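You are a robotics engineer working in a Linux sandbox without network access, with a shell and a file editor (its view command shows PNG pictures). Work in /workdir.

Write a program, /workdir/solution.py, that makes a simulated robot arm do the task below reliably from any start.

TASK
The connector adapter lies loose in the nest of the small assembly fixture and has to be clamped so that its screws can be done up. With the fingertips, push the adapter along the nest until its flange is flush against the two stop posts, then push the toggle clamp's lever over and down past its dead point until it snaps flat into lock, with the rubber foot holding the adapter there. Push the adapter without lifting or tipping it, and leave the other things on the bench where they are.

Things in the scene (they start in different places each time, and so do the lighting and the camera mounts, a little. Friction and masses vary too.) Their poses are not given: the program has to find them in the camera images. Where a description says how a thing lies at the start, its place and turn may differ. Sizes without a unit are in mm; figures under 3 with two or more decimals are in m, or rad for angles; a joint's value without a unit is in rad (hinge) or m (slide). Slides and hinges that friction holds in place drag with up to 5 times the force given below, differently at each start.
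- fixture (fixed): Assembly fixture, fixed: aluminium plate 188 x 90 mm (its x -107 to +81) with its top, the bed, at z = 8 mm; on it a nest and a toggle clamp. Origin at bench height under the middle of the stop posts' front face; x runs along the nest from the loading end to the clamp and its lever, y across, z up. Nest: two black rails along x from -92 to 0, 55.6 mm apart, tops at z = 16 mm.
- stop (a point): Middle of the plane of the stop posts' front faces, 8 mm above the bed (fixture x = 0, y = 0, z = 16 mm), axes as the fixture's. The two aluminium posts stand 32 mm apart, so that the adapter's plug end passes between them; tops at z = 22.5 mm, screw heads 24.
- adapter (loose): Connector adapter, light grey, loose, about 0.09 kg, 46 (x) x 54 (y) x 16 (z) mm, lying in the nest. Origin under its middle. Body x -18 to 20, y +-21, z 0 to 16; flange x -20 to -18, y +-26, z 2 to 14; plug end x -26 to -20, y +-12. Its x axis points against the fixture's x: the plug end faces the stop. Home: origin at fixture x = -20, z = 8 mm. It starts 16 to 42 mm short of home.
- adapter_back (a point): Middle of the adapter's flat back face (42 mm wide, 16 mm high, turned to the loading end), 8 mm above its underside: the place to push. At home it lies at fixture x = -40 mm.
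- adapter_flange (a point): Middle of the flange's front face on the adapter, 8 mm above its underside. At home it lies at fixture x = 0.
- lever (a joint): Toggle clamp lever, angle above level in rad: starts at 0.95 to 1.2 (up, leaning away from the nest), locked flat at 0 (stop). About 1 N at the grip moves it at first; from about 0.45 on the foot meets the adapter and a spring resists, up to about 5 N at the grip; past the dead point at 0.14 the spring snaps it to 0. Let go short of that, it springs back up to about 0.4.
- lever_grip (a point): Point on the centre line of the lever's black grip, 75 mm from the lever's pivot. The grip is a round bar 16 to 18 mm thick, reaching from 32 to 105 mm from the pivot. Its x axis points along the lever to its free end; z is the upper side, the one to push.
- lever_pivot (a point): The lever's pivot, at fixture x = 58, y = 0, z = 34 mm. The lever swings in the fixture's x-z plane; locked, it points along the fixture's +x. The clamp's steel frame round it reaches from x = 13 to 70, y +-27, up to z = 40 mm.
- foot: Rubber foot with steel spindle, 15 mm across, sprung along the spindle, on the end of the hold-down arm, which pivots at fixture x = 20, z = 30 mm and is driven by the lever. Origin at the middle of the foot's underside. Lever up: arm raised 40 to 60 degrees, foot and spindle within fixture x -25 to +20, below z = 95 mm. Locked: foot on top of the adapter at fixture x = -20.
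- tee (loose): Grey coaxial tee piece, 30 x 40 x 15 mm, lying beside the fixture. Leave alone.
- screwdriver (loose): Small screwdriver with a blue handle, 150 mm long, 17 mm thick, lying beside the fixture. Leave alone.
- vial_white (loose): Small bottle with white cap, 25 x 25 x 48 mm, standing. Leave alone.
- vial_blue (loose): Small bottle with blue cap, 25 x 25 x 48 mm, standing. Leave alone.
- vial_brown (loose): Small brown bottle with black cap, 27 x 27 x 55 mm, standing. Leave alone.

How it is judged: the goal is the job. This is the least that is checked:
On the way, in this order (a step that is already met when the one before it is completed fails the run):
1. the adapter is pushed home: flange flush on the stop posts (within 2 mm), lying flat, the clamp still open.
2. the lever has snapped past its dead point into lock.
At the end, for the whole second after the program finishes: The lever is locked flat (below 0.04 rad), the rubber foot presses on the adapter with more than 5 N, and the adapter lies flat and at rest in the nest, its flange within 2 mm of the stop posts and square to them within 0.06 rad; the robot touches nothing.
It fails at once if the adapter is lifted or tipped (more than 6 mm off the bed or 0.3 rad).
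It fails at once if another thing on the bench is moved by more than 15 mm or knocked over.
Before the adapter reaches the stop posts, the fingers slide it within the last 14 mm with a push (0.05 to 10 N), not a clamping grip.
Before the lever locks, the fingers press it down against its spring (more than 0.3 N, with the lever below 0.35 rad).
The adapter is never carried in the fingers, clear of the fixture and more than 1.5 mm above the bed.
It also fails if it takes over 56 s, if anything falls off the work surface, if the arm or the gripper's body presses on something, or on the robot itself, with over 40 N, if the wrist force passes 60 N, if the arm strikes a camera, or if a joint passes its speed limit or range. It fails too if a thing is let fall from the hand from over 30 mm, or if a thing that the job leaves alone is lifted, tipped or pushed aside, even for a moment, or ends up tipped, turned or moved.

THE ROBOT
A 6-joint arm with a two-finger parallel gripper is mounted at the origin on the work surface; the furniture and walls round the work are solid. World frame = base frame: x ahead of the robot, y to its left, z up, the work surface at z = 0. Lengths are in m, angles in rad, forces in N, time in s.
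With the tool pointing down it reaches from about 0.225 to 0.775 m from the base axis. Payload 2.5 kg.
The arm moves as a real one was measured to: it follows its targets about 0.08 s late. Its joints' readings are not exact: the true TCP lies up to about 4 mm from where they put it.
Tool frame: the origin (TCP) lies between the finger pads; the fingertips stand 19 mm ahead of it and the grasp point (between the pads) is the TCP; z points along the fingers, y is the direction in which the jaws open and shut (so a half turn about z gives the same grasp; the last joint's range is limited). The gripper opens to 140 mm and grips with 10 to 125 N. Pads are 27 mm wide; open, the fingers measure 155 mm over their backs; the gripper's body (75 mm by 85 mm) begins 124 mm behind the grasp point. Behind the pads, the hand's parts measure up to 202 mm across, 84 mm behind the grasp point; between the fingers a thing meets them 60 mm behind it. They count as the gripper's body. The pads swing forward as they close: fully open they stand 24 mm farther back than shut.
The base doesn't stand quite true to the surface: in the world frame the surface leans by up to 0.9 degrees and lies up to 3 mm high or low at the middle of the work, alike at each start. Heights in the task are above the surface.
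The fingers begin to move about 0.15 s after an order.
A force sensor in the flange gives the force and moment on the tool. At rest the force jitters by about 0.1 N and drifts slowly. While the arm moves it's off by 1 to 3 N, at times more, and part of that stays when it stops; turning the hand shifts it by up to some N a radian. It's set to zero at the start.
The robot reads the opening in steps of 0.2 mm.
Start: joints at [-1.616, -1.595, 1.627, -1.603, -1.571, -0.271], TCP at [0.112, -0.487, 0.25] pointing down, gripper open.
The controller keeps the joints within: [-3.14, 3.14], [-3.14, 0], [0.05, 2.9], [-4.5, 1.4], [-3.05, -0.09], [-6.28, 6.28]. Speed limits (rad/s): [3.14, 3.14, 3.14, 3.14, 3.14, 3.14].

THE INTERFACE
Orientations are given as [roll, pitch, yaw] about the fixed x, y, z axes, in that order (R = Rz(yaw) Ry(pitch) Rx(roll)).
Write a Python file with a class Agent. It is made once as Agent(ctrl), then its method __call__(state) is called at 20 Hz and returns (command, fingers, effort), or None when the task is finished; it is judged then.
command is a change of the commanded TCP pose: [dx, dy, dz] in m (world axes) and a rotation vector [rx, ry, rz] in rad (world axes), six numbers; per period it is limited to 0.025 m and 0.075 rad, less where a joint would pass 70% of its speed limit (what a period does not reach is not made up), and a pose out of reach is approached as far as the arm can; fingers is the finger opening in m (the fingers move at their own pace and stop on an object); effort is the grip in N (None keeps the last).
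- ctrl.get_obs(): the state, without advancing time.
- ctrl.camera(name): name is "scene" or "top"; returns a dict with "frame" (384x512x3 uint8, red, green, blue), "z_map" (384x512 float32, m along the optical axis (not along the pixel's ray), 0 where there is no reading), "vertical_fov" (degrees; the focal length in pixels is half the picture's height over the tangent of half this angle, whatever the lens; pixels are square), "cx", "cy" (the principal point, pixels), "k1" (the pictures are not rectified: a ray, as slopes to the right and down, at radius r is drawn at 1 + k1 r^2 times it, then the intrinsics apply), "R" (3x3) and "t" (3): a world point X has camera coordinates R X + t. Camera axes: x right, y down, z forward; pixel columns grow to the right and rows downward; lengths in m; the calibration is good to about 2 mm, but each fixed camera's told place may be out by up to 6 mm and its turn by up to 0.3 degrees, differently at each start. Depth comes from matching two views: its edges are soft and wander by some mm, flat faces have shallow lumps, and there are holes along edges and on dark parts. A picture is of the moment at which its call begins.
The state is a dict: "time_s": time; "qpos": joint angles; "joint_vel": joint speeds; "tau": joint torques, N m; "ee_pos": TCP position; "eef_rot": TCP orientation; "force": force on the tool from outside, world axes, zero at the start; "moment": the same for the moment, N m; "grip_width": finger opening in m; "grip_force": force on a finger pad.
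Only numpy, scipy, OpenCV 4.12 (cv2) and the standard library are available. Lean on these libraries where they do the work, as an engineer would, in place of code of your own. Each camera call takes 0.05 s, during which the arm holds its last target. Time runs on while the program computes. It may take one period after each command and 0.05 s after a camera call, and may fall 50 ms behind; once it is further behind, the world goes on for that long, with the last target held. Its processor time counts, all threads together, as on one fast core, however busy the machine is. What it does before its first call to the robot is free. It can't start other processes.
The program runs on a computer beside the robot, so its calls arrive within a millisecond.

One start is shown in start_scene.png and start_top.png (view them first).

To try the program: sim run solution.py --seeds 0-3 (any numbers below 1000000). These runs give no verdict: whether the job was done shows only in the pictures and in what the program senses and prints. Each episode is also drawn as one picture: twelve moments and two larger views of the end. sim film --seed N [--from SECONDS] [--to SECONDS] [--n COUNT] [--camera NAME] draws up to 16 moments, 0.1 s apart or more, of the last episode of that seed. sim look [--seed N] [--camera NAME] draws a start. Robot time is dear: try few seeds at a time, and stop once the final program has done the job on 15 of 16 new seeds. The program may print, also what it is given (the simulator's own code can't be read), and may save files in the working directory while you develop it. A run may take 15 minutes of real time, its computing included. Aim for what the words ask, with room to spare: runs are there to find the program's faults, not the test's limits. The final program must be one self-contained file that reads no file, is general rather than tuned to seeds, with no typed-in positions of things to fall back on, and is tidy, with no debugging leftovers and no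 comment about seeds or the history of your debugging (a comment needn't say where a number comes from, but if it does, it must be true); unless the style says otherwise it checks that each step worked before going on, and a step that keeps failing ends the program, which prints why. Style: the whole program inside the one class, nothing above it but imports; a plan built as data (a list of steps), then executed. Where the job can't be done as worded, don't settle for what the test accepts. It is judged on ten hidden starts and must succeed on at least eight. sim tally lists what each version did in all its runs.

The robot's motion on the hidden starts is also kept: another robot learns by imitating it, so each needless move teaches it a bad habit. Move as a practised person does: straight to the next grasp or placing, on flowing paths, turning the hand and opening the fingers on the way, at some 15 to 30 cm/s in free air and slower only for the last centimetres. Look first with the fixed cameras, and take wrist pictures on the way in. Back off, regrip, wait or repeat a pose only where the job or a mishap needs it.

View /workdir/start_scene.png

View /workdir/start_top.png

```bash
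cd /workdir; ls -la; sim --help; sim run --help; sim look --help; sim film --help; nproc; python3 -V
```

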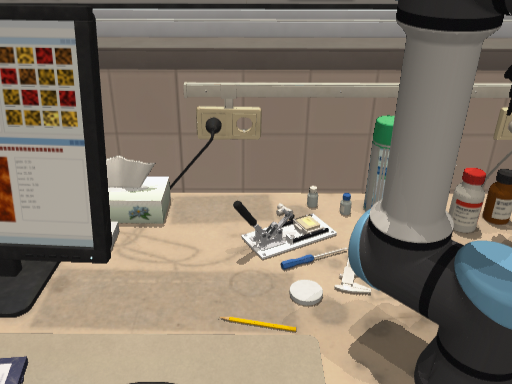

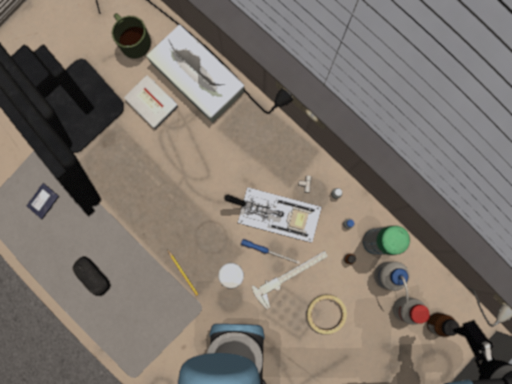

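```text
total 488
drwxr-xr-x  3 agent agent   4096 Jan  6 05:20 .
drwxr-xr-x 23 root  root    4096 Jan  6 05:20 ..
drwxr-xr-x  2 agent agent   4096 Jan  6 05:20 pics
-rw-r--r--  1 agent agent 230891 Jan  1  1970 start_scene.png
-rw-r--r--  1 agent agent 250283 Jan  1  1970 start_top.png
usage: sim [-h] {run,look,film,tally} ...

positional arguments:
  {run,look,film,tally}

options:
  -h, --help            show this help message and exit
usage: sim run [-h] [--seeds SEEDS] [--film] program

positional arguments:
  program

options:
  -h, --help     show this help message and exit
  --seeds SEEDS
  --film
usage: sim look [-h] [--seed SEED] [--camera CAMERA]

options:
  -h, --help       show this help message and exit
  --seed SEED
  --camera CAMERA
usage: sim film [-h] [--seed SEED] [--from START] [--to STOP] [--n N]
                [--camera CAMERA]

options:
  -h, --help       show this help message and exit
  --seed SEED
  --from START
  --to STOP
  --n N
  --camera CAMERA
4
Python 3.13.15
```

```bash
cd /workdir; mkdir -p data; cat > cap.py <<'E'
import numpy as np, pickle, os, time
class Agent:
    def __init__(s, ctrl):
        s.c=ctrl
    def __call__(s, st):
        d={'st':st}
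        for n in ('top','scene'):
            d[n]=[s.c.camera(n) for i in range(3)]
        k=len(os.listdir('/workdir/data'))
        pickle.dump(d,open('/workdir/data/%d.pkl'%k,'wb'))
        print(k,st)
        for n in ('top','scene'): print({a:b for a,b in d[n][0].items() if a not in('frame','z_map')})
        return None
E
sim run cap.py --seeds 0-7; ls data pics; sim tally
```

```text
seed 0: ran (1.6 s)
  peaks (forces smoothed over 0.04 s; joint_speed as a share of its limit): {'wrist_N': 0.03, 'joint_speed': 0.0}
  printed:
    2 {'time_s': 0.0, 'qpos': array([-1.616304, -1.5945  ,  1.627212, -1.6035  , -1.5708  , -0.271308]), 'joint_vel': array([ 1.01576080e-03, -8.65536085e-04, -3.08602588e-03,  1.12501312e-04,
           -2.40131649e-03,  3.57875219e-05]), 'tau': array([ 4.62486470e-01, -2.31197808e+01, -2.36702389e+01, -2.67536698e+00,
            2.03229560e-02,  2.12167519e-02]), 'ee_pos': array([ 0.11194594, -0.48731161,  0.25019296]), 'eef_rot': array([ 3.14159135e+00,  9.00659955e-06, -1.34499600e+00]), 'force': array([0., 0., 0.]), 'moment': array([-4.76335004e-05, -6.70218568e-04,  4.05422182e-04]), 'grip_force': 0.0, 'grip_width': 0.14007}
    {'vertical_fov': 36.507070977804524, 'cx': 256.69396856708096, 'cy': 190.4708793906522, 'k1': -0.28894072036314883, 'R': array([[ 0.00274351, -0.99989973,  0.01389264],
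           [-0.99586614, -0.00399326, -0.09074521],
           [ 0.09079158, -0.01358625, -0.99577724]]), 't': array([-0.03441694,  0.52489554,  1.35272457])}
    {'vertical_fov': 40.97087844384481, 'cx': 242.50286664915762, 'cy': 191.28673579820997, 'k1': 0.0006703173316082958, 'R': array([[-0.73875314, -0.67392818, -0.00803702],
           [-0.33327287,  0.37564317, -0.86476667],
           [ 0.58580969, -0.63617058, -0.50210955]]), 't': array([0.31676826, 0.25698348, 0.78500922])}
seed 1: ran (1.6 s)
  peaks (forces smoothed over 0.04 s; joint_speed as a share of its limit): {'wrist_N': 0.03, 'joint_speed': 0.0}
  printed:
    0 {'time_s': 0.0, 'qpos': array([-1.616304, -1.5945  ,  1.6272  , -1.6035  , -1.5708  , -0.271296]), 'joint_vel': array([-0.00049713,  0.00020095, -0.00276335,  0.00093198,  0.00180859,
            0.00194471]), 'tau': array([  0.47398632, -23.1893203 , -23.6439922 ,  -2.66749155,
             0.07892364,   0.04938824]), 'ee_pos': array([ 0.11194576, -0.48731566,  0.25019886]), 'eef_rot': array([ 3.14158813e+00, -2.55450898e-06, -1.34500800e+00]), 'force': array([0., 0., 0.]), 'moment': array([0.00776821, 0.00517851, 0.00292715]), 'grip_force': 0.0, 'grip_width': 0.14007}
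    {'vertical_fov': 36.507070977804524, 'cx': 256.69396856708096, 'cy': 190.4708793906522, 'k1': -0.28894072036314883, 'R': array([[-0.01915498, -0.99966445,  0.01743768],
           [-0.99761947,  0.01795438, -0.06658099],
           [ 0.06624556, -0.01867153, -0.99762864]]), 't': array([-0.04126984,  0.49182713,  1.3605314 ])}
    {'vertical_fov': 40.97087844384481, 'cx': 242.50286664915762, 'cy': 191.28673579820997, 'k1': 0.0006703173316082958, 'R': array([[-0.70958974, -0.70453562,  0.01058125],
           [-0.36156508,  0.35118747, -0.86367705],
           [ 0.60477525, -0.61668219, -0.5039345 ]]), 't': array([0.35264039, 0.26877814, 0.77949952])}
seed 2: ran (1.6 s)
  peaks (forces smoothed over 0.04 s; joint_speed as a share of its limit): {'wrist_N': 0.03, 'joint_speed': 0.0}
  printed:
    3 {'time_s': 0.0, 'qpos': array([-1.616292, -1.5945  ,  1.6272  , -1.6035  , -1.5708  , -0.271296]), 'joint_vel': array([-0.00076996, -0.00116498,  0.0004961 ,  0.00181238,  0.00074852,
           -0.00157289]), 'tau': array([  0.46267698, -23.23606554, -23.67231126,  -2.67642416,
             0.02513486,  -0.03819513]), 'ee_pos': array([ 0.1119516 , -0.48731432,  0.25019886]), 'eef_rot': array([ 3.14158813e+00, -2.55450898e-06, -1.34499600e+00]), 'force': array([0., 0., 0.]), 'moment': array([-0.00011925,  0.00112855,  0.00085103]), 'grip_force': 0.0, 'grip_width': 0.14007}
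    {'vertical_fov': 36.507070977804524, 'cx': 256.69396856708096, 'cy': 190.4708793906522, 'k1': -0.28894072036314883, 'R': array([[-0.02932969, -0.99954734,  0.00669898],
           [-0.99572042,  0.02862848, -0.08787071],
           [ 0.08763916, -0.00924753, -0.99610936]]), 't': array([-0.03002312,  0.51031848,  1.38019032])}
    {'vertical_fov': 40.97087844384481, 'cx': 242.50286664915762, 'cy': 191.28673579820997, 'k1': 0.0006703173316082958, 'R': array([[-0.71735184, -0.69650893,  0.0167825 ],
           [-0.36424999,  0.35439853, -0.86123378],
           [ 0.59390933, -0.62392066, -0.5079318 ]]), 't': array([0.31475834, 0.26939055, 0.78918534])}
seed 3: ran (1.6 s)
  peaks (forces smoothed over 0.04 s; joint_speed as a share of its limit): {'wrist_N': 0.03, 'joint_speed': 0.0}
  printed:
    1 {'time_s': 0.0, 'qpos': array([-1.616292, -1.5945  ,  1.6272  , -1.6035  , -1.570788, -0.271296]), 'joint_vel': array([-0.00113025,  0.00090839, -0.00065571,  0.00224788, -0.00100931,
           -0.00105913]), 'tau': array([ 4.18292234e-01, -2.33146022e+01, -2.36842583e+01, -2.61692919e+00,
            5.01593712e-02, -7.60035094e-03]), 'ee_pos': array([ 0.1119555 , -0.4873145 ,  0.25019886]), 'eef_rot': array([-3.14158562e+00, -5.77027209e-06, -1.34499600e+00]), 'force': array([0., 0., 0.]), 'moment': array([-0.00611548,  0.00095785,  0.00466199]), 'grip_force': 0.0, 'grip_width': 0.14007}
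    {'vertical_fov': 36.507070977804524, 'cx': 256.69396856708096, 'cy': 190.4708793906522, 'k1': -0.28894072036314883, 'R': array([[-0.01245818, -0.99988515,  0.00863069],
           [-0.99718991,  0.01178601, -0.07398219],
           [ 0.07387198, -0.00952812, -0.99722222]]), 't': array([-0.03954823,  0.50540537,  1.3807386 ])}
    {'vertical_fov': 40.97087844384481, 'cx': 242.50286664915762, 'cy': 191.28673579820997, 'k1': 0.0006703173316082958, 'R': array([[-0.70411133, -0.7091747 ,  0.0360344 ],
           [-0.37895314,  0.33236281, -0.86367209],
           [ 0.6005179 , -0.62177665, -0.5027644 ]]), 't': array([0.32732357, 0.28558565, 0.78913281])}
seed 4: ran (1.6 s)
  peaks (forces smoothed over 0.04 s; joint_speed as a share of its limit): {'wrist_N': 0.03, 'joint_speed': 0.0}
  printed:
    5 {'time_s': 0.0, 'qpos': array([-1.616304, -1.5945  ,  1.6272  , -1.6035  , -1.5708  , -0.271296]), 'joint_vel': array([-3.17358742e-04,  3.33350662e-04, -1.51741858e-03,  4.64805455e-05,
           -1.58687930e-03,  5.56197615e-04]), 'tau': array([ 4.53428655e-01, -2.32772115e+01, -2.36844959e+01, -2.65539429e+00,
           -2.22909627e-02, -2.90149453e-02]), 'ee_pos': array([ 0.11194576, -0.48731566,  0.25019886]), 'eef_rot': array([ 3.14158813e+00, -2.55450898e-06, -1.34500800e+00]), 'force': array([0., 0., 0.]), 'moment': array([ 0.00108484, -0.00202901,  0.00949477]), 'grip_force': 0.0, 'grip_width': 0.14007}
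    {'vertical_fov': 36.507070977804524, 'cx': 256.69396856708096, 'cy': 190.4708793906522, 'k1': -0.28894072036314883, 'R': array([[-0.03272493, -0.99930533,  0.01783099],
           [-0.99514853,  0.03092227, -0.09339813],
           [ 0.09278187, -0.02080093, -0.99546916]]), 't': array([-0.03808565,  0.53034098,  1.3432434 ])}
    {'vertical_fov': 40.97087844384481, 'cx': 242.50286664915762, 'cy': 191.28673579820997, 'k1': 0.0006703173316082958, 'R': array([[-0.71964676, -0.69397781,  0.02243519],
           [-0.37107681,  0.35709042, -0.85719802],
           [ 0.58686501, -0.62520496, -0.51449803]]), 't': array([0.3363656 , 0.27523707, 0.80562045])}
seed 5: ran (1.6 s)
  peaks (forces smoothed over 0.04 s; joint_speed as a share of its limit): {'wrist_N': 0.03, 'joint_speed': 0.0}
  printed:
    4 {'time_s': 0.0, 'qpos': array([-1.616292, -1.5945  ,  1.6272  , -1.6035  , -1.5708  , -0.271308]), 'joint_vel': array([ 5.16229823e-04,  2.12421023e-03, -1.96173396e-03, -9.29628008e-04,
            9.71552716e-05,  1.38931541e-06]), 'tau': array([  0.45867413, -23.37440526, -23.73761193,  -2.63095209,
            -0.03652407,   0.02469352]), 'ee_pos': array([ 0.1119516 , -0.48731432,  0.25019886]), 'eef_rot': array([ 3.14158813e+00, -2.55445470e-06, -1.34498400e+00]), 'force': array([0., 0., 0.]), 'moment': array([-0.00913768, -0.00321382, -0.00077957]), 'grip_force': 0.0, 'grip_width': 0.14007}
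    {'vertical_fov': 36.507070977804524, 'cx': 256.69396856708096, 'cy': 190.4708793906522, 'k1': -0.28894072036314883, 'R': array([[-0.01973605, -0.99970458,  0.01418579],
           [-0.99492401,  0.01823739, -0.09896269],
           [ 0.09867474, -0.01606691, -0.99499003]]), 't': array([-0.038637  ,  0.5154641 ,  1.37294326])}
    {'vertical_fov': 40.97087844384481, 'cx': 242.50286664915762, 'cy': 191.28673579820997, 'k1': 0.0006703173316082958, 'R': array([[-0.71152822, -0.70263996,  0.00496663],
           [-0.33780518,  0.33586333, -0.87925166],
           [ 0.61612924, -0.62729013, -0.47633166]]), 't': array([0.35459196, 0.28363097, 0.78134215])}
seed 6: ran (1.6 s)
  peaks (forces smoothed over 0.04 s; joint_speed as a share of its limit): {'wrist_N': 0.03, 'joint_speed': 0.0}
  printed:
    6 {'time_s': 0.0, 'qpos': array([-1.616304, -1.5945  ,  1.6272  , -1.6035  , -1.5708  , -0.271296]), 'joint_vel': array([-0.00126095,  0.00170152, -0.00073396, -0.00012626, -0.001278  ,
            0.00071941]), 'tau': array([  0.43693848, -23.28280863, -23.67581995,  -2.60569806,
             0.07588698,   0.02371763]), 'ee_pos': array([ 0.11194576, -0.48731566,  0.25019886]), 'eef_rot': array([ 3.14158813e+00, -2.55450898e-06, -1.34500800e+00]), 'force': array([0., 0., 0.]), 'moment': array([ 0.00113021, -0.00611508,  0.00421657]), 'grip_force': 0.0, 'grip_width': 0.14007}
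    {'vertical_fov': 36.507070977804524, 'cx': 256.69396856708096, 'cy': 190.4708793906522, 'k1': -0.28894072036314883, 'R': array([[ 0.02386299, -0.99967028,  0.00948082],
           [-0.99611983, -0.02457968, -0.08450519],
           [ 0.08471037, -0.00742748, -0.99637793]]), 't': array([-0.06728756,  0.50169544,  1.38064008])}
    {'vertical_fov': 40.97087844384481, 'cx': 242.50286664915762, 'cy': 191.28673579820997, 'k1': 0.0006703173316082958, 'R': array([[-0.72969198, -0.68376098, -0.00453142],
           [-0.33921624,  0.36774094, -0.86585157],
           [ 0.59370191, -0.63026782, -0.50028044]]), 't': array([0.35442431, 0.27892851, 0.80085648])}
seed 7: ran (1.6 s)
  peaks (forces smoothed over 0.04 s; joint_speed as a share of its limit): {'wrist_N': 0.03, 'joint_speed': 0.0}
  printed:
    7 {'time_s': 0.0, 'qpos': array([-1.616304, -1.5945  ,  1.6272  , -1.603512, -1.5708  , -0.271308]), 'joint_vel': array([-0.00095066, -0.00010207, -0.00077954,  0.00122006,  0.00123696,
           -0.00122883]), 'tau': array([ 4.52051661e-01, -2.32230189e+01, -2.37188028e+01, -2.55512418e+00,
           -1.54992062e-02, -7.37443606e-02]), 'ee_pos': array([ 0.11194558, -0.48731956,  0.25020006]), 'eef_rot': array([ 3.14158491e+00, -1.41155089e-05, -1.34499600e+00]), 'force': array([0., 0., 0.]), 'moment': array([ 0.00720616, -0.00251176, -0.00665348]), 'grip_force': 0.0, 'grip_width': 0.14007}
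    {'vertical_fov': 36.507070977804524, 'cx': 256.69396856708096, 'cy': 190.4708793906522, 'k1': -0.28894072036314883, 'R': array([[-0.01544312, -0.99914609,  0.03832236],
           [-0.99721451,  0.01259355, -0.07351611],
           [ 0.07297072, -0.03935093, -0.99655746]]), 't': array([-0.06275897,  0.50209961,  1.35271047])}
    {'vertical_fov': 40.97087844384481, 'cx': 242.50286664915762, 'cy': 191.28673579820997, 'k1': 0.0006703173316082958, 'R': array([[-0.71383206, -0.70030574,  0.00395811],
           [-0.33338769,  0.33484581, -0.8813234 ],
           [ 0.61587047, -0.63043648, -0.47249699]]), 't': array([0.32378662, 0.28285103, 0.77872769])}
8 run
data:
0.pkl
1.pkl
2.pkl
3.pkl
4.pkl
5.pkl
6.pkl
7.pkl

pics:
version 1, cap.py: 8 runs, on seeds 0-7; peak wrist force 0 N, highest fall 0 mm, largest shift of a thing to be left alone 0 mm
The program as it stands hasn't run.
```

```bash
cd /workdir; cd data; for p in 2:0 0:1 3:2 1:3 5:4 4:5 6:6 7:7; do mv ${p%:*}.pkl s${p#*:}.pkl; done; cd ..
cat > v.py <<'E'
import pickle,numpy as np,cv2
D=[pickle.load(open(f'data/s{i}.pkl','rb')) for i in range(8)]
im=np.vstack([np.hstack([D[r*4+c]['top'][0]['frame'] for c in range(4)]) for r in range(2)])
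cv2.imwrite('t.png',im[...,::-1])
im=np.vstack([np.hstack([D[r*4+c]['scene'][0]['frame'] for c in range(4)]) for r in range(2)])
cv2.imwrite('s.png',im[...,::-1])
E
python3 v.py
```

View /workdir/t.png

View /workdir/s.png

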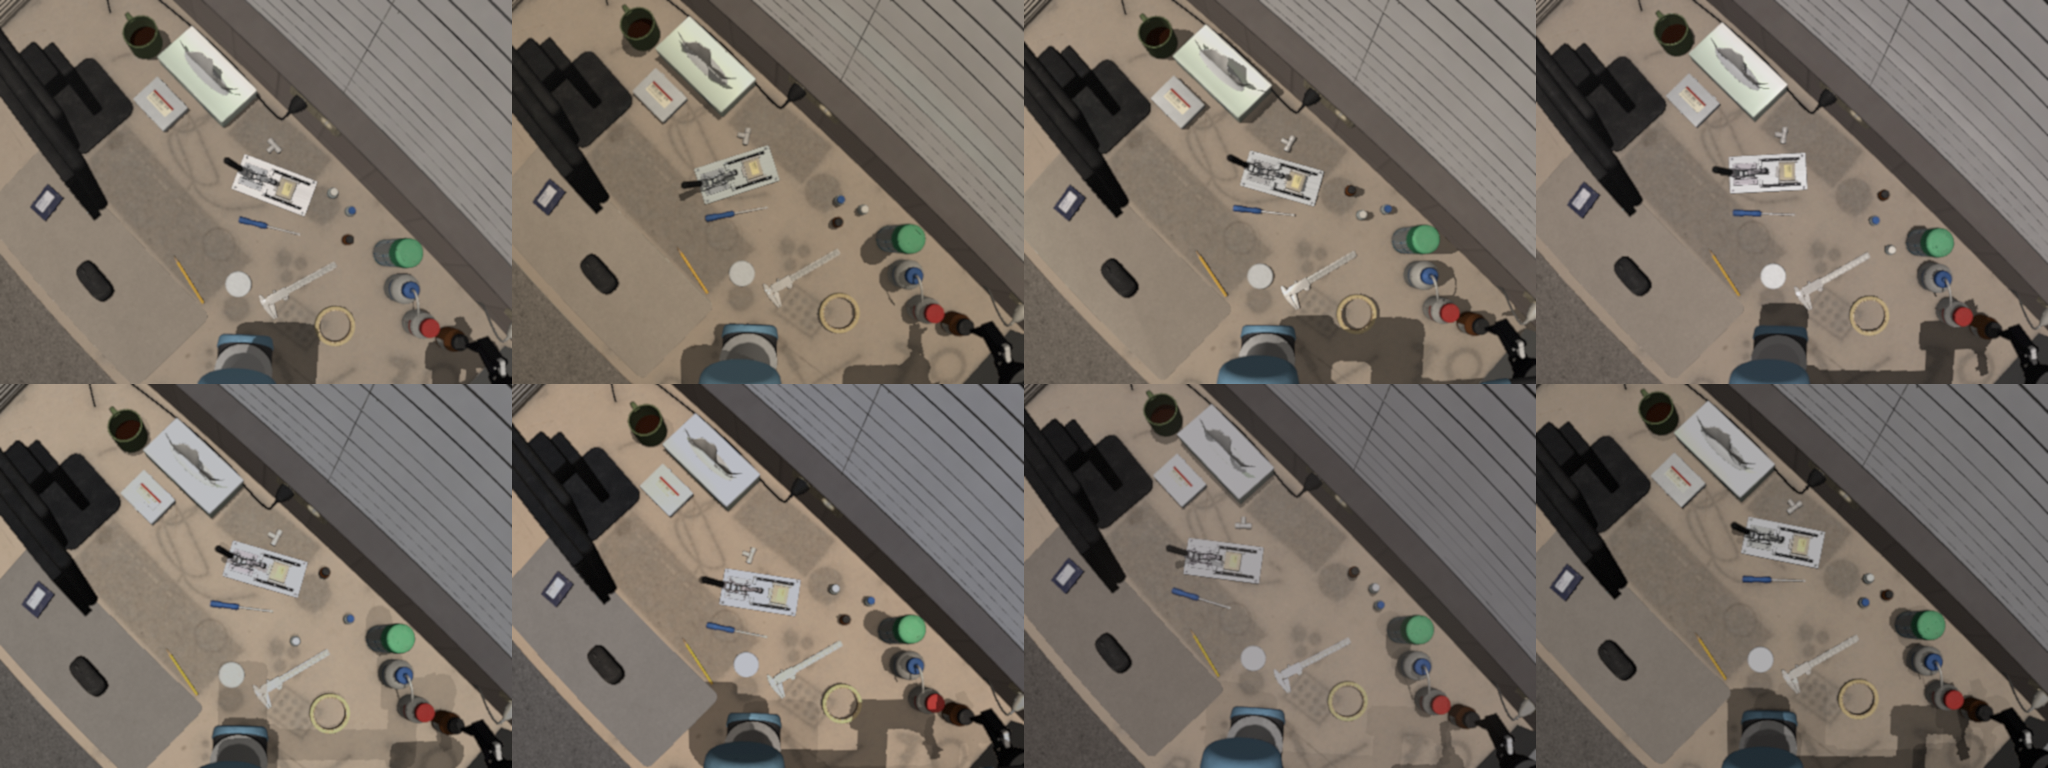

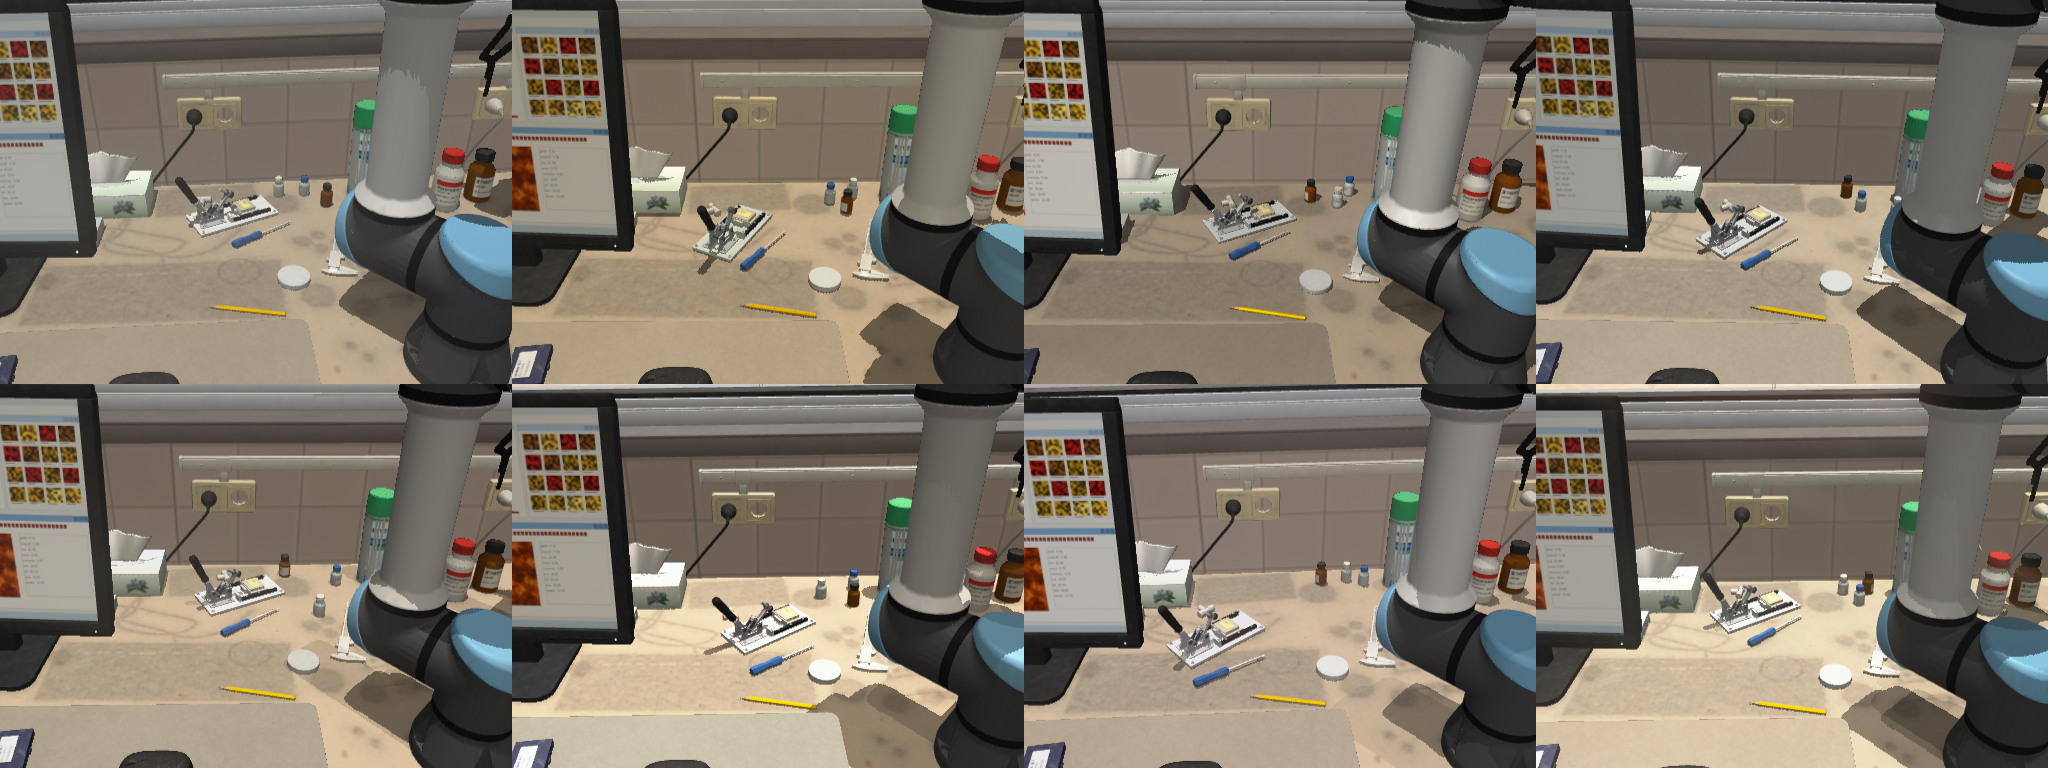

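```bash
cd /workdir; cat > u.py <<'E'
import pickle,numpy as np,cv2
def load(i): return pickle.load(open(f'data/s{i}.pkl','rb'))
def foc(c): return 192/np.tan(np.radians(c['vertical_fov'])/2)
def proj(c,X):
    p=X@c['R'].T+c['t']; s=p[...,:2]/p[...,2:]
    s=s*(1+c['k1']*(s**2).sum(-1,keepdims=True))
    return s*foc(c)+[c['cx'],c['cy']]
def cloud(c):
    v,u=np.mgrid[:384,:512]; d=np.stack([u-c['cx'],v-c['cy']],-1)/foc(c); s=d.copy()
    for _ in range(12): s=d/(1+c['k1']*(s**2).sum(-1,keepdims=True))
    z=c['z_map'][...,None]
    return (np.concatenate([s*z,z],-1)-c['t'])@c['R']
E
cat > v.py <<'E'
from u import *
rows=[]
for i in (0,1,6):
    d=load(i); r=[]
    for n in('top','scene'):
        c=d[n][0]; P=cloud(c)
        u,v=proj(c,np.array([.5,-.03,.02])).astype(int)
        sl=np.s_[v-50:v+50,u-70:u+70]
        r.append(cv2.resize(c['frame'][sl][...,::-1],None,fx=3.6,fy=3.6,interpolation=cv2.INTER_CUBIC))
        h=cv2.applyColorMap(np.clip((P[...,2]+.015)/.08*255,0,255).astype('u1'),cv2.COLORMAP_TURBO); h[c['z_map']==0]=0
        r.append(cv2.resize(h[sl],None,fx=3.6,fy=3.6,interpolation=0))
        print(-c['R'].T@c['t'], np.abs(d[n][0]['z_map']-d[n][1]['z_map'])[sl].mean(),np.abs(d[n][0]['frame']*1.-d[n][1]['frame'])[sl].mean())
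    rows.append(np.hstack(r))
cv2.imwrite('t.png',np.vstack(rows))
d=load(0); r=[]
for n in('top','scene'):
    c=d[n][0]; P=cloud(c)
    h=cv2.applyColorMap(np.clip((P[...,2]+.015)/.5*255,0,255).astype('u1'),cv2.COLORMAP_TURBO); h[c['z_map']==0]=0
    r.append(cv2.resize(h,None,fx=2,fy=2,interpolation=0))
cv2.imwrite('s.png',np.hstack(r))
E
python3 v.py
```

View /workdir/t.png

View /workdir/s.png

```text
[ 0.4000041  -0.01393899  1.39512223] 0.022271065 0.4636904761904762
[-0.14020684  0.61634474  0.61893725] 0.03133354 0.32735714285714285
[ 0.39973664 -0.02468324  1.39077107] 0.019393489 0.47123809523809523
[-0.12401123  0.63475967  0.62122283] 0.023835545 0.33216666666666667
[ 0.38439993 -0.04467918  1.41867312] 0.020020599 0.4637142857142857
[-0.12223236  0.64452214  0.64376957] 0.020090934 0.30823809523809526
```

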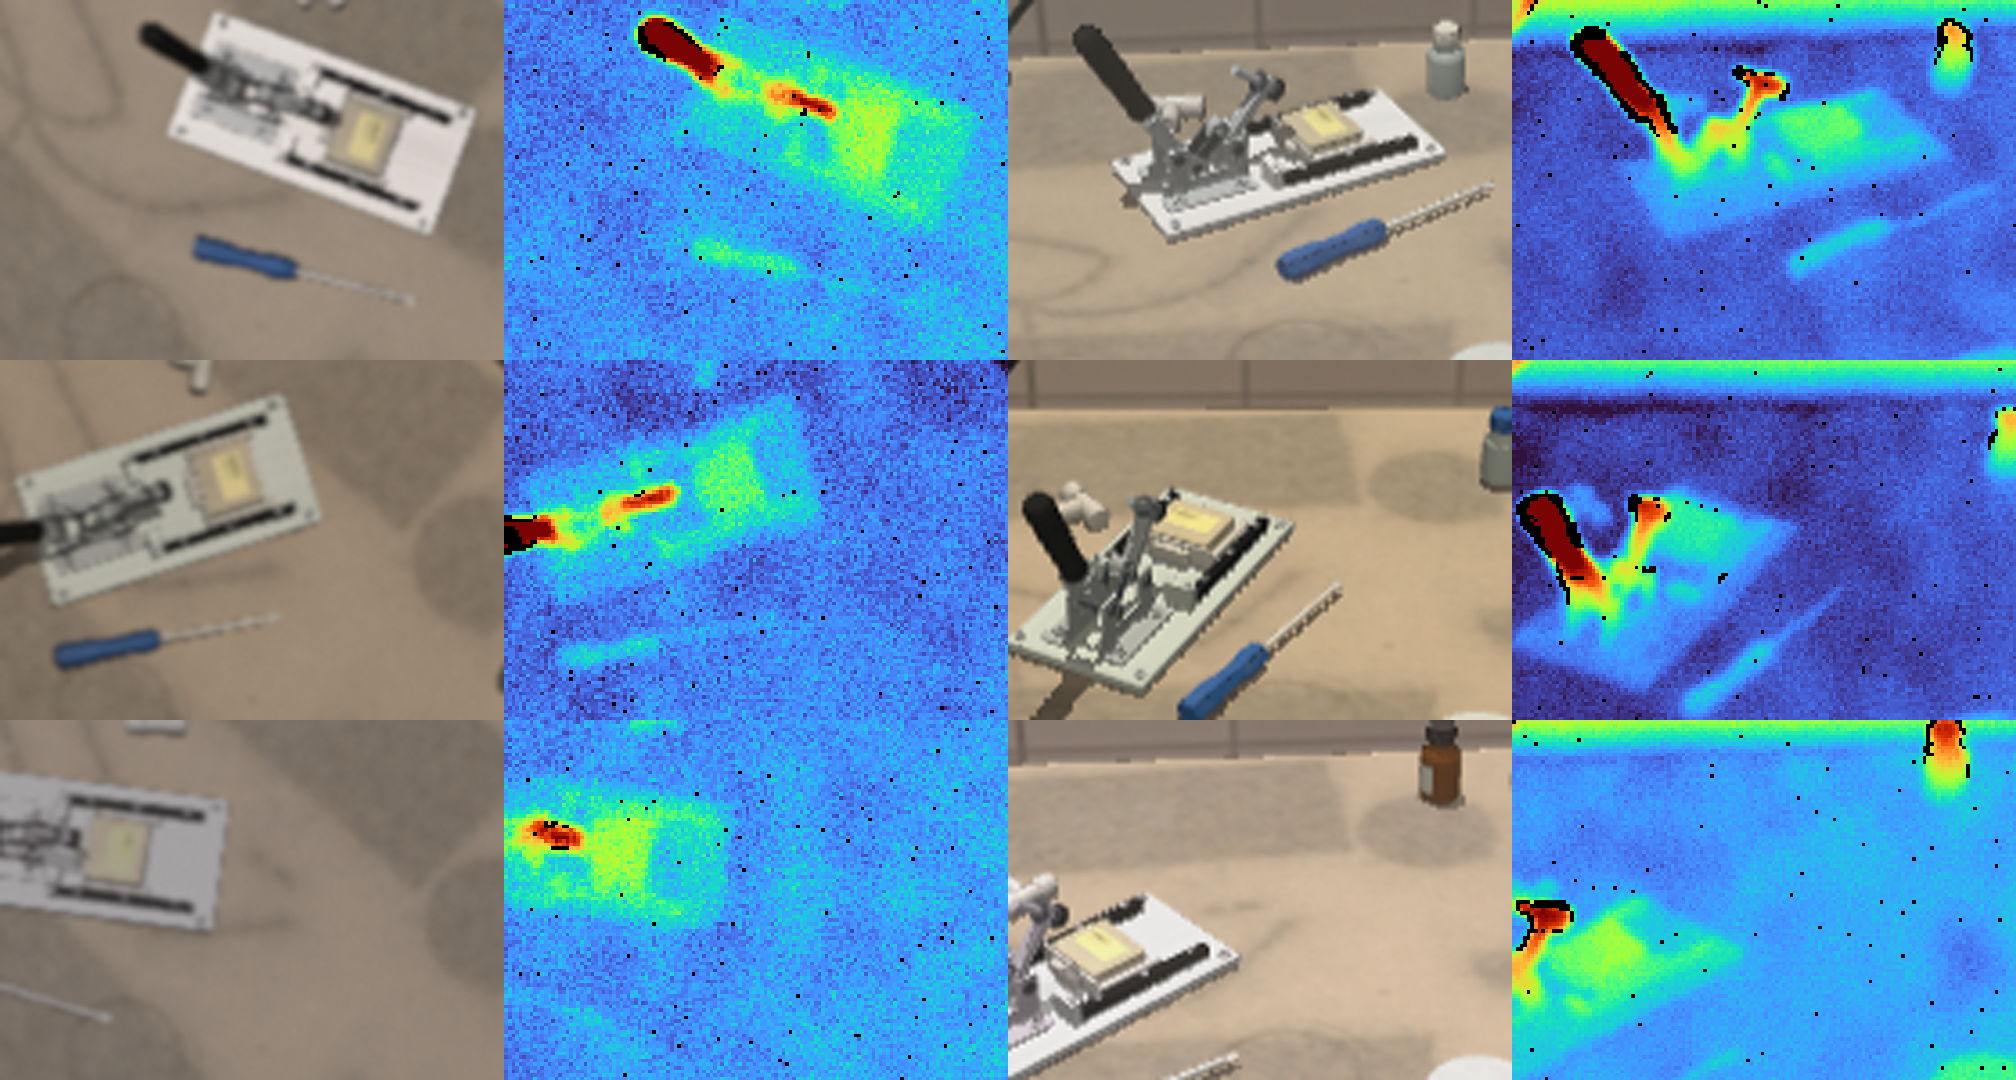

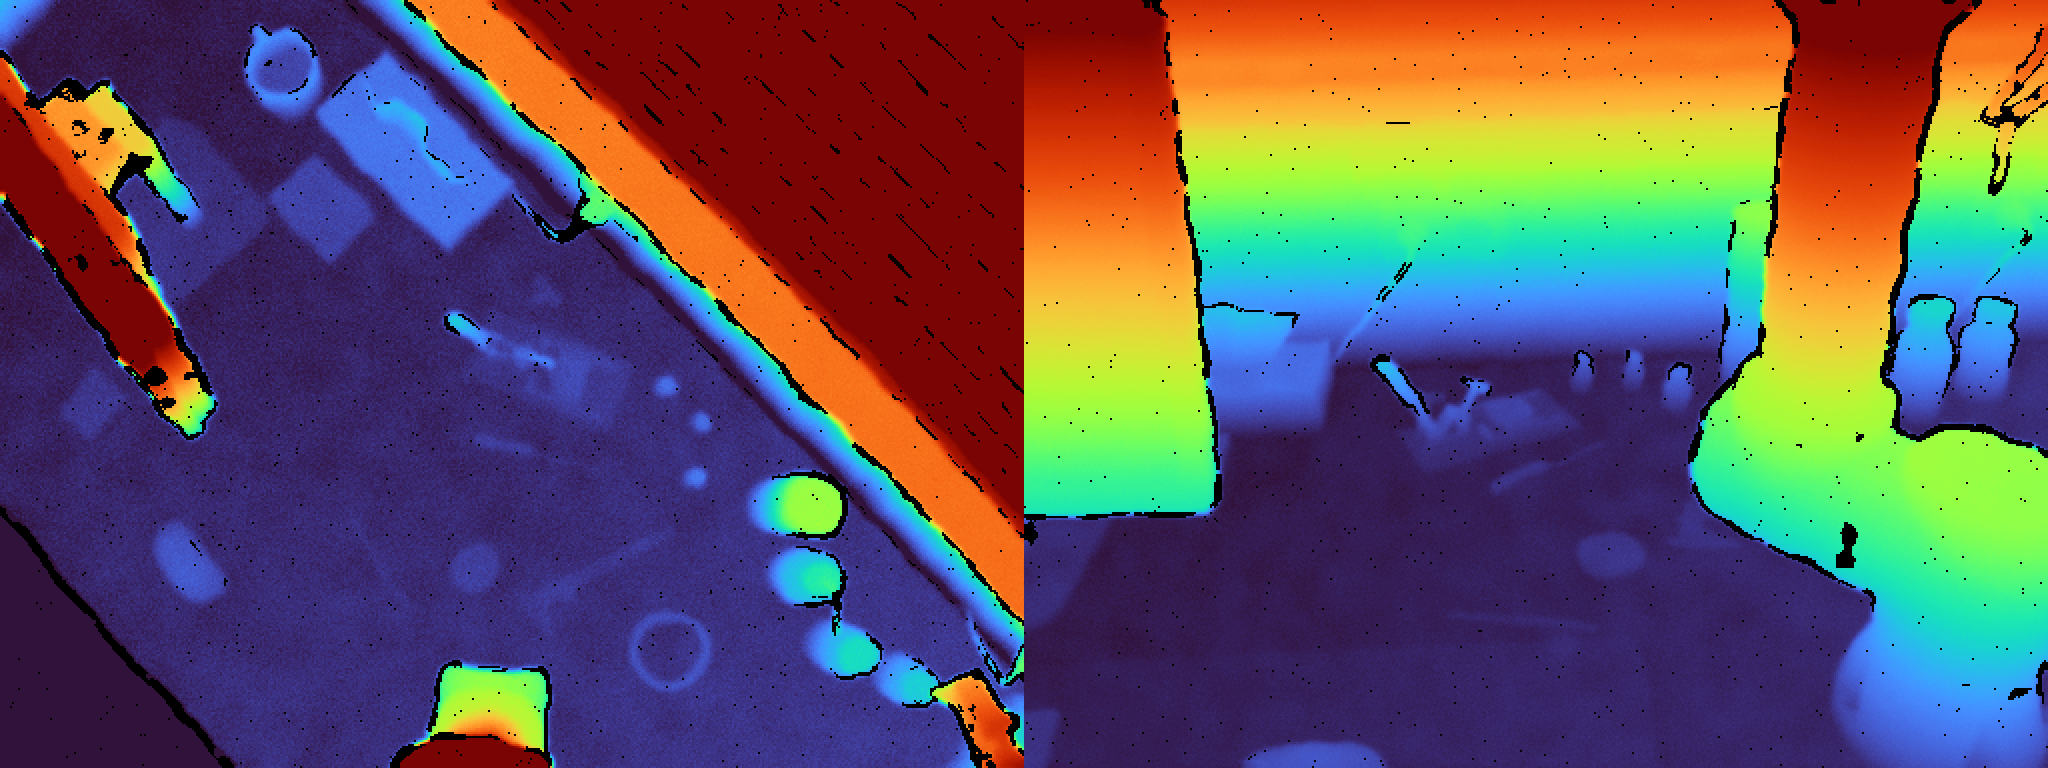

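```bash
cd /workdir; cat > v.py <<'E'
from u import *
np.set_printoptions(precision=2,suppress=True)
def plane(c):
    P=cloud(c)[c['z_map']>0]
    P=P[(abs(P[:,2])<.025)&(np.hypot(P[:,0]-.42,P[:,1]-.05)<.3)]
    A=np.c_[P[:,0]-.48,P[:,1],np.ones(len(P))]; m=np.ones(len(P),bool)
    for t in(.012,.008,.005,.004,.004,.004):
        w=np.linalg.lstsq(A[m],P[m,2],rcond=None)[0]; m=abs(A@w-P[:,2])<t
    return w
W=[];res={}
for i in range(8):
    d=load(i); w=[plane(d[n][k]) for n in('top','scene') for k in (0,1)]
    w=np.array(w)*[57.3,57.3,1000]; W.append(w); print(i,w.ravel())
    for n,k in(('top',0),('scene',2)):
        c=d[n][0];P=cloud(c); ww=w[k]/[57.3,57.3,1000]
        r=P[...,2]-((P[...,0]-.48)*ww[0]+P[...,1]*ww[1]+ww[2])
        res.setdefault(n,[]).append(np.where(c['z_map']>0,r,np.nan))
print(np.mean(W,0),np.std(W,0))
f=lambda r:cv2.applyColorMap(np.clip(np.nan_to_num(r)/.008*128+128,0,255).astype('u1'),cv2.COLORMAP_TURBO)
cv2.imwrite('t.png',np.vstack([np.hstack([f(r) for r in res[n][:3]]+[f(np.nanmedian(res[n],0))]) for n in res]))
d=load(0);P=cloud(d['top'][0])
for u,v in[(407,252),(411,290),(430,327),(452,338),(100,205),(85,180),(220,90),(297,105),(330,100),(400,165),(470,235),(400,120)]: print(u,v,P[v,u]*1000)
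E
python3 v.py 2>/dev/null
```

View /workdir/t.png

```text
0 [-0.81 -0.51  0.51 -0.82 -0.51  0.63 -0.99 -0.14 -6.37 -0.94 -0.15 -6.22]
1 [-0.75 -0.33 -3.23 -0.78 -0.39 -3.2  -0.68 -0.22 -9.02 -0.63 -0.21 -8.97]
2 [ -0.7   -0.47  -3.03  -0.68  -0.47  -2.99  -0.68  -0.14 -10.33  -0.66
  -0.17 -10.4 ]
3 [-0.84 -0.79 -1.73 -0.82 -0.8  -1.58 -0.6  -0.61 -1.28 -0.65 -0.6  -1.52]
4 [-0.86 -0.55 -3.93 -0.85 -0.62 -3.88 -0.83 -0.45 -3.02 -0.87 -0.47 -3.04]
5 [-0.8  -0.61 -1.44 -0.74 -0.61 -1.51 -0.79 -0.55 -2.75 -0.81 -0.58 -2.83]
6 [-0.65 -0.67  0.97 -0.59 -0.71  1.01 -0.6  -0.45  1.55 -0.62 -0.43  1.55]
7 [-0.29 -0.6  -2.08 -0.35 -0.61 -1.91 -0.83 -0.41 -6.02 -0.83 -0.39 -6.01]
[[-0.71 -0.57 -1.74]
 [-0.7  -0.59 -1.68]
 [-0.75 -0.37 -4.65]
 [-0.75 -0.37 -4.68]] [[0.17 0.13 1.63]
 [0.15 0.12 1.64]
 [0.13 0.17 3.75]
 [0.12 0.17 3.71]]
407 252 [ 381.1  -337.21  231.81]
411 290 [ 297.84 -363.45  170.55]
430 327 [ 211.35 -416.3   145.65]
452 338 [ 178.07 -481.22  115.02]
100 205 [476.38 295.17 210.93]
85 180 [504.76 265.9  430.02]
220 90 [759.5   55.14  60.61]
297 105 [ 692.26 -115.43  191.72]
330 100 [ 659.45 -160.94  369.19]
400 165 [ 540.93 -288.    370.24]
470 235 [ 412.4  -419.71  376.09]
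400 120 [ 586.94 -244.49  541.53]
```

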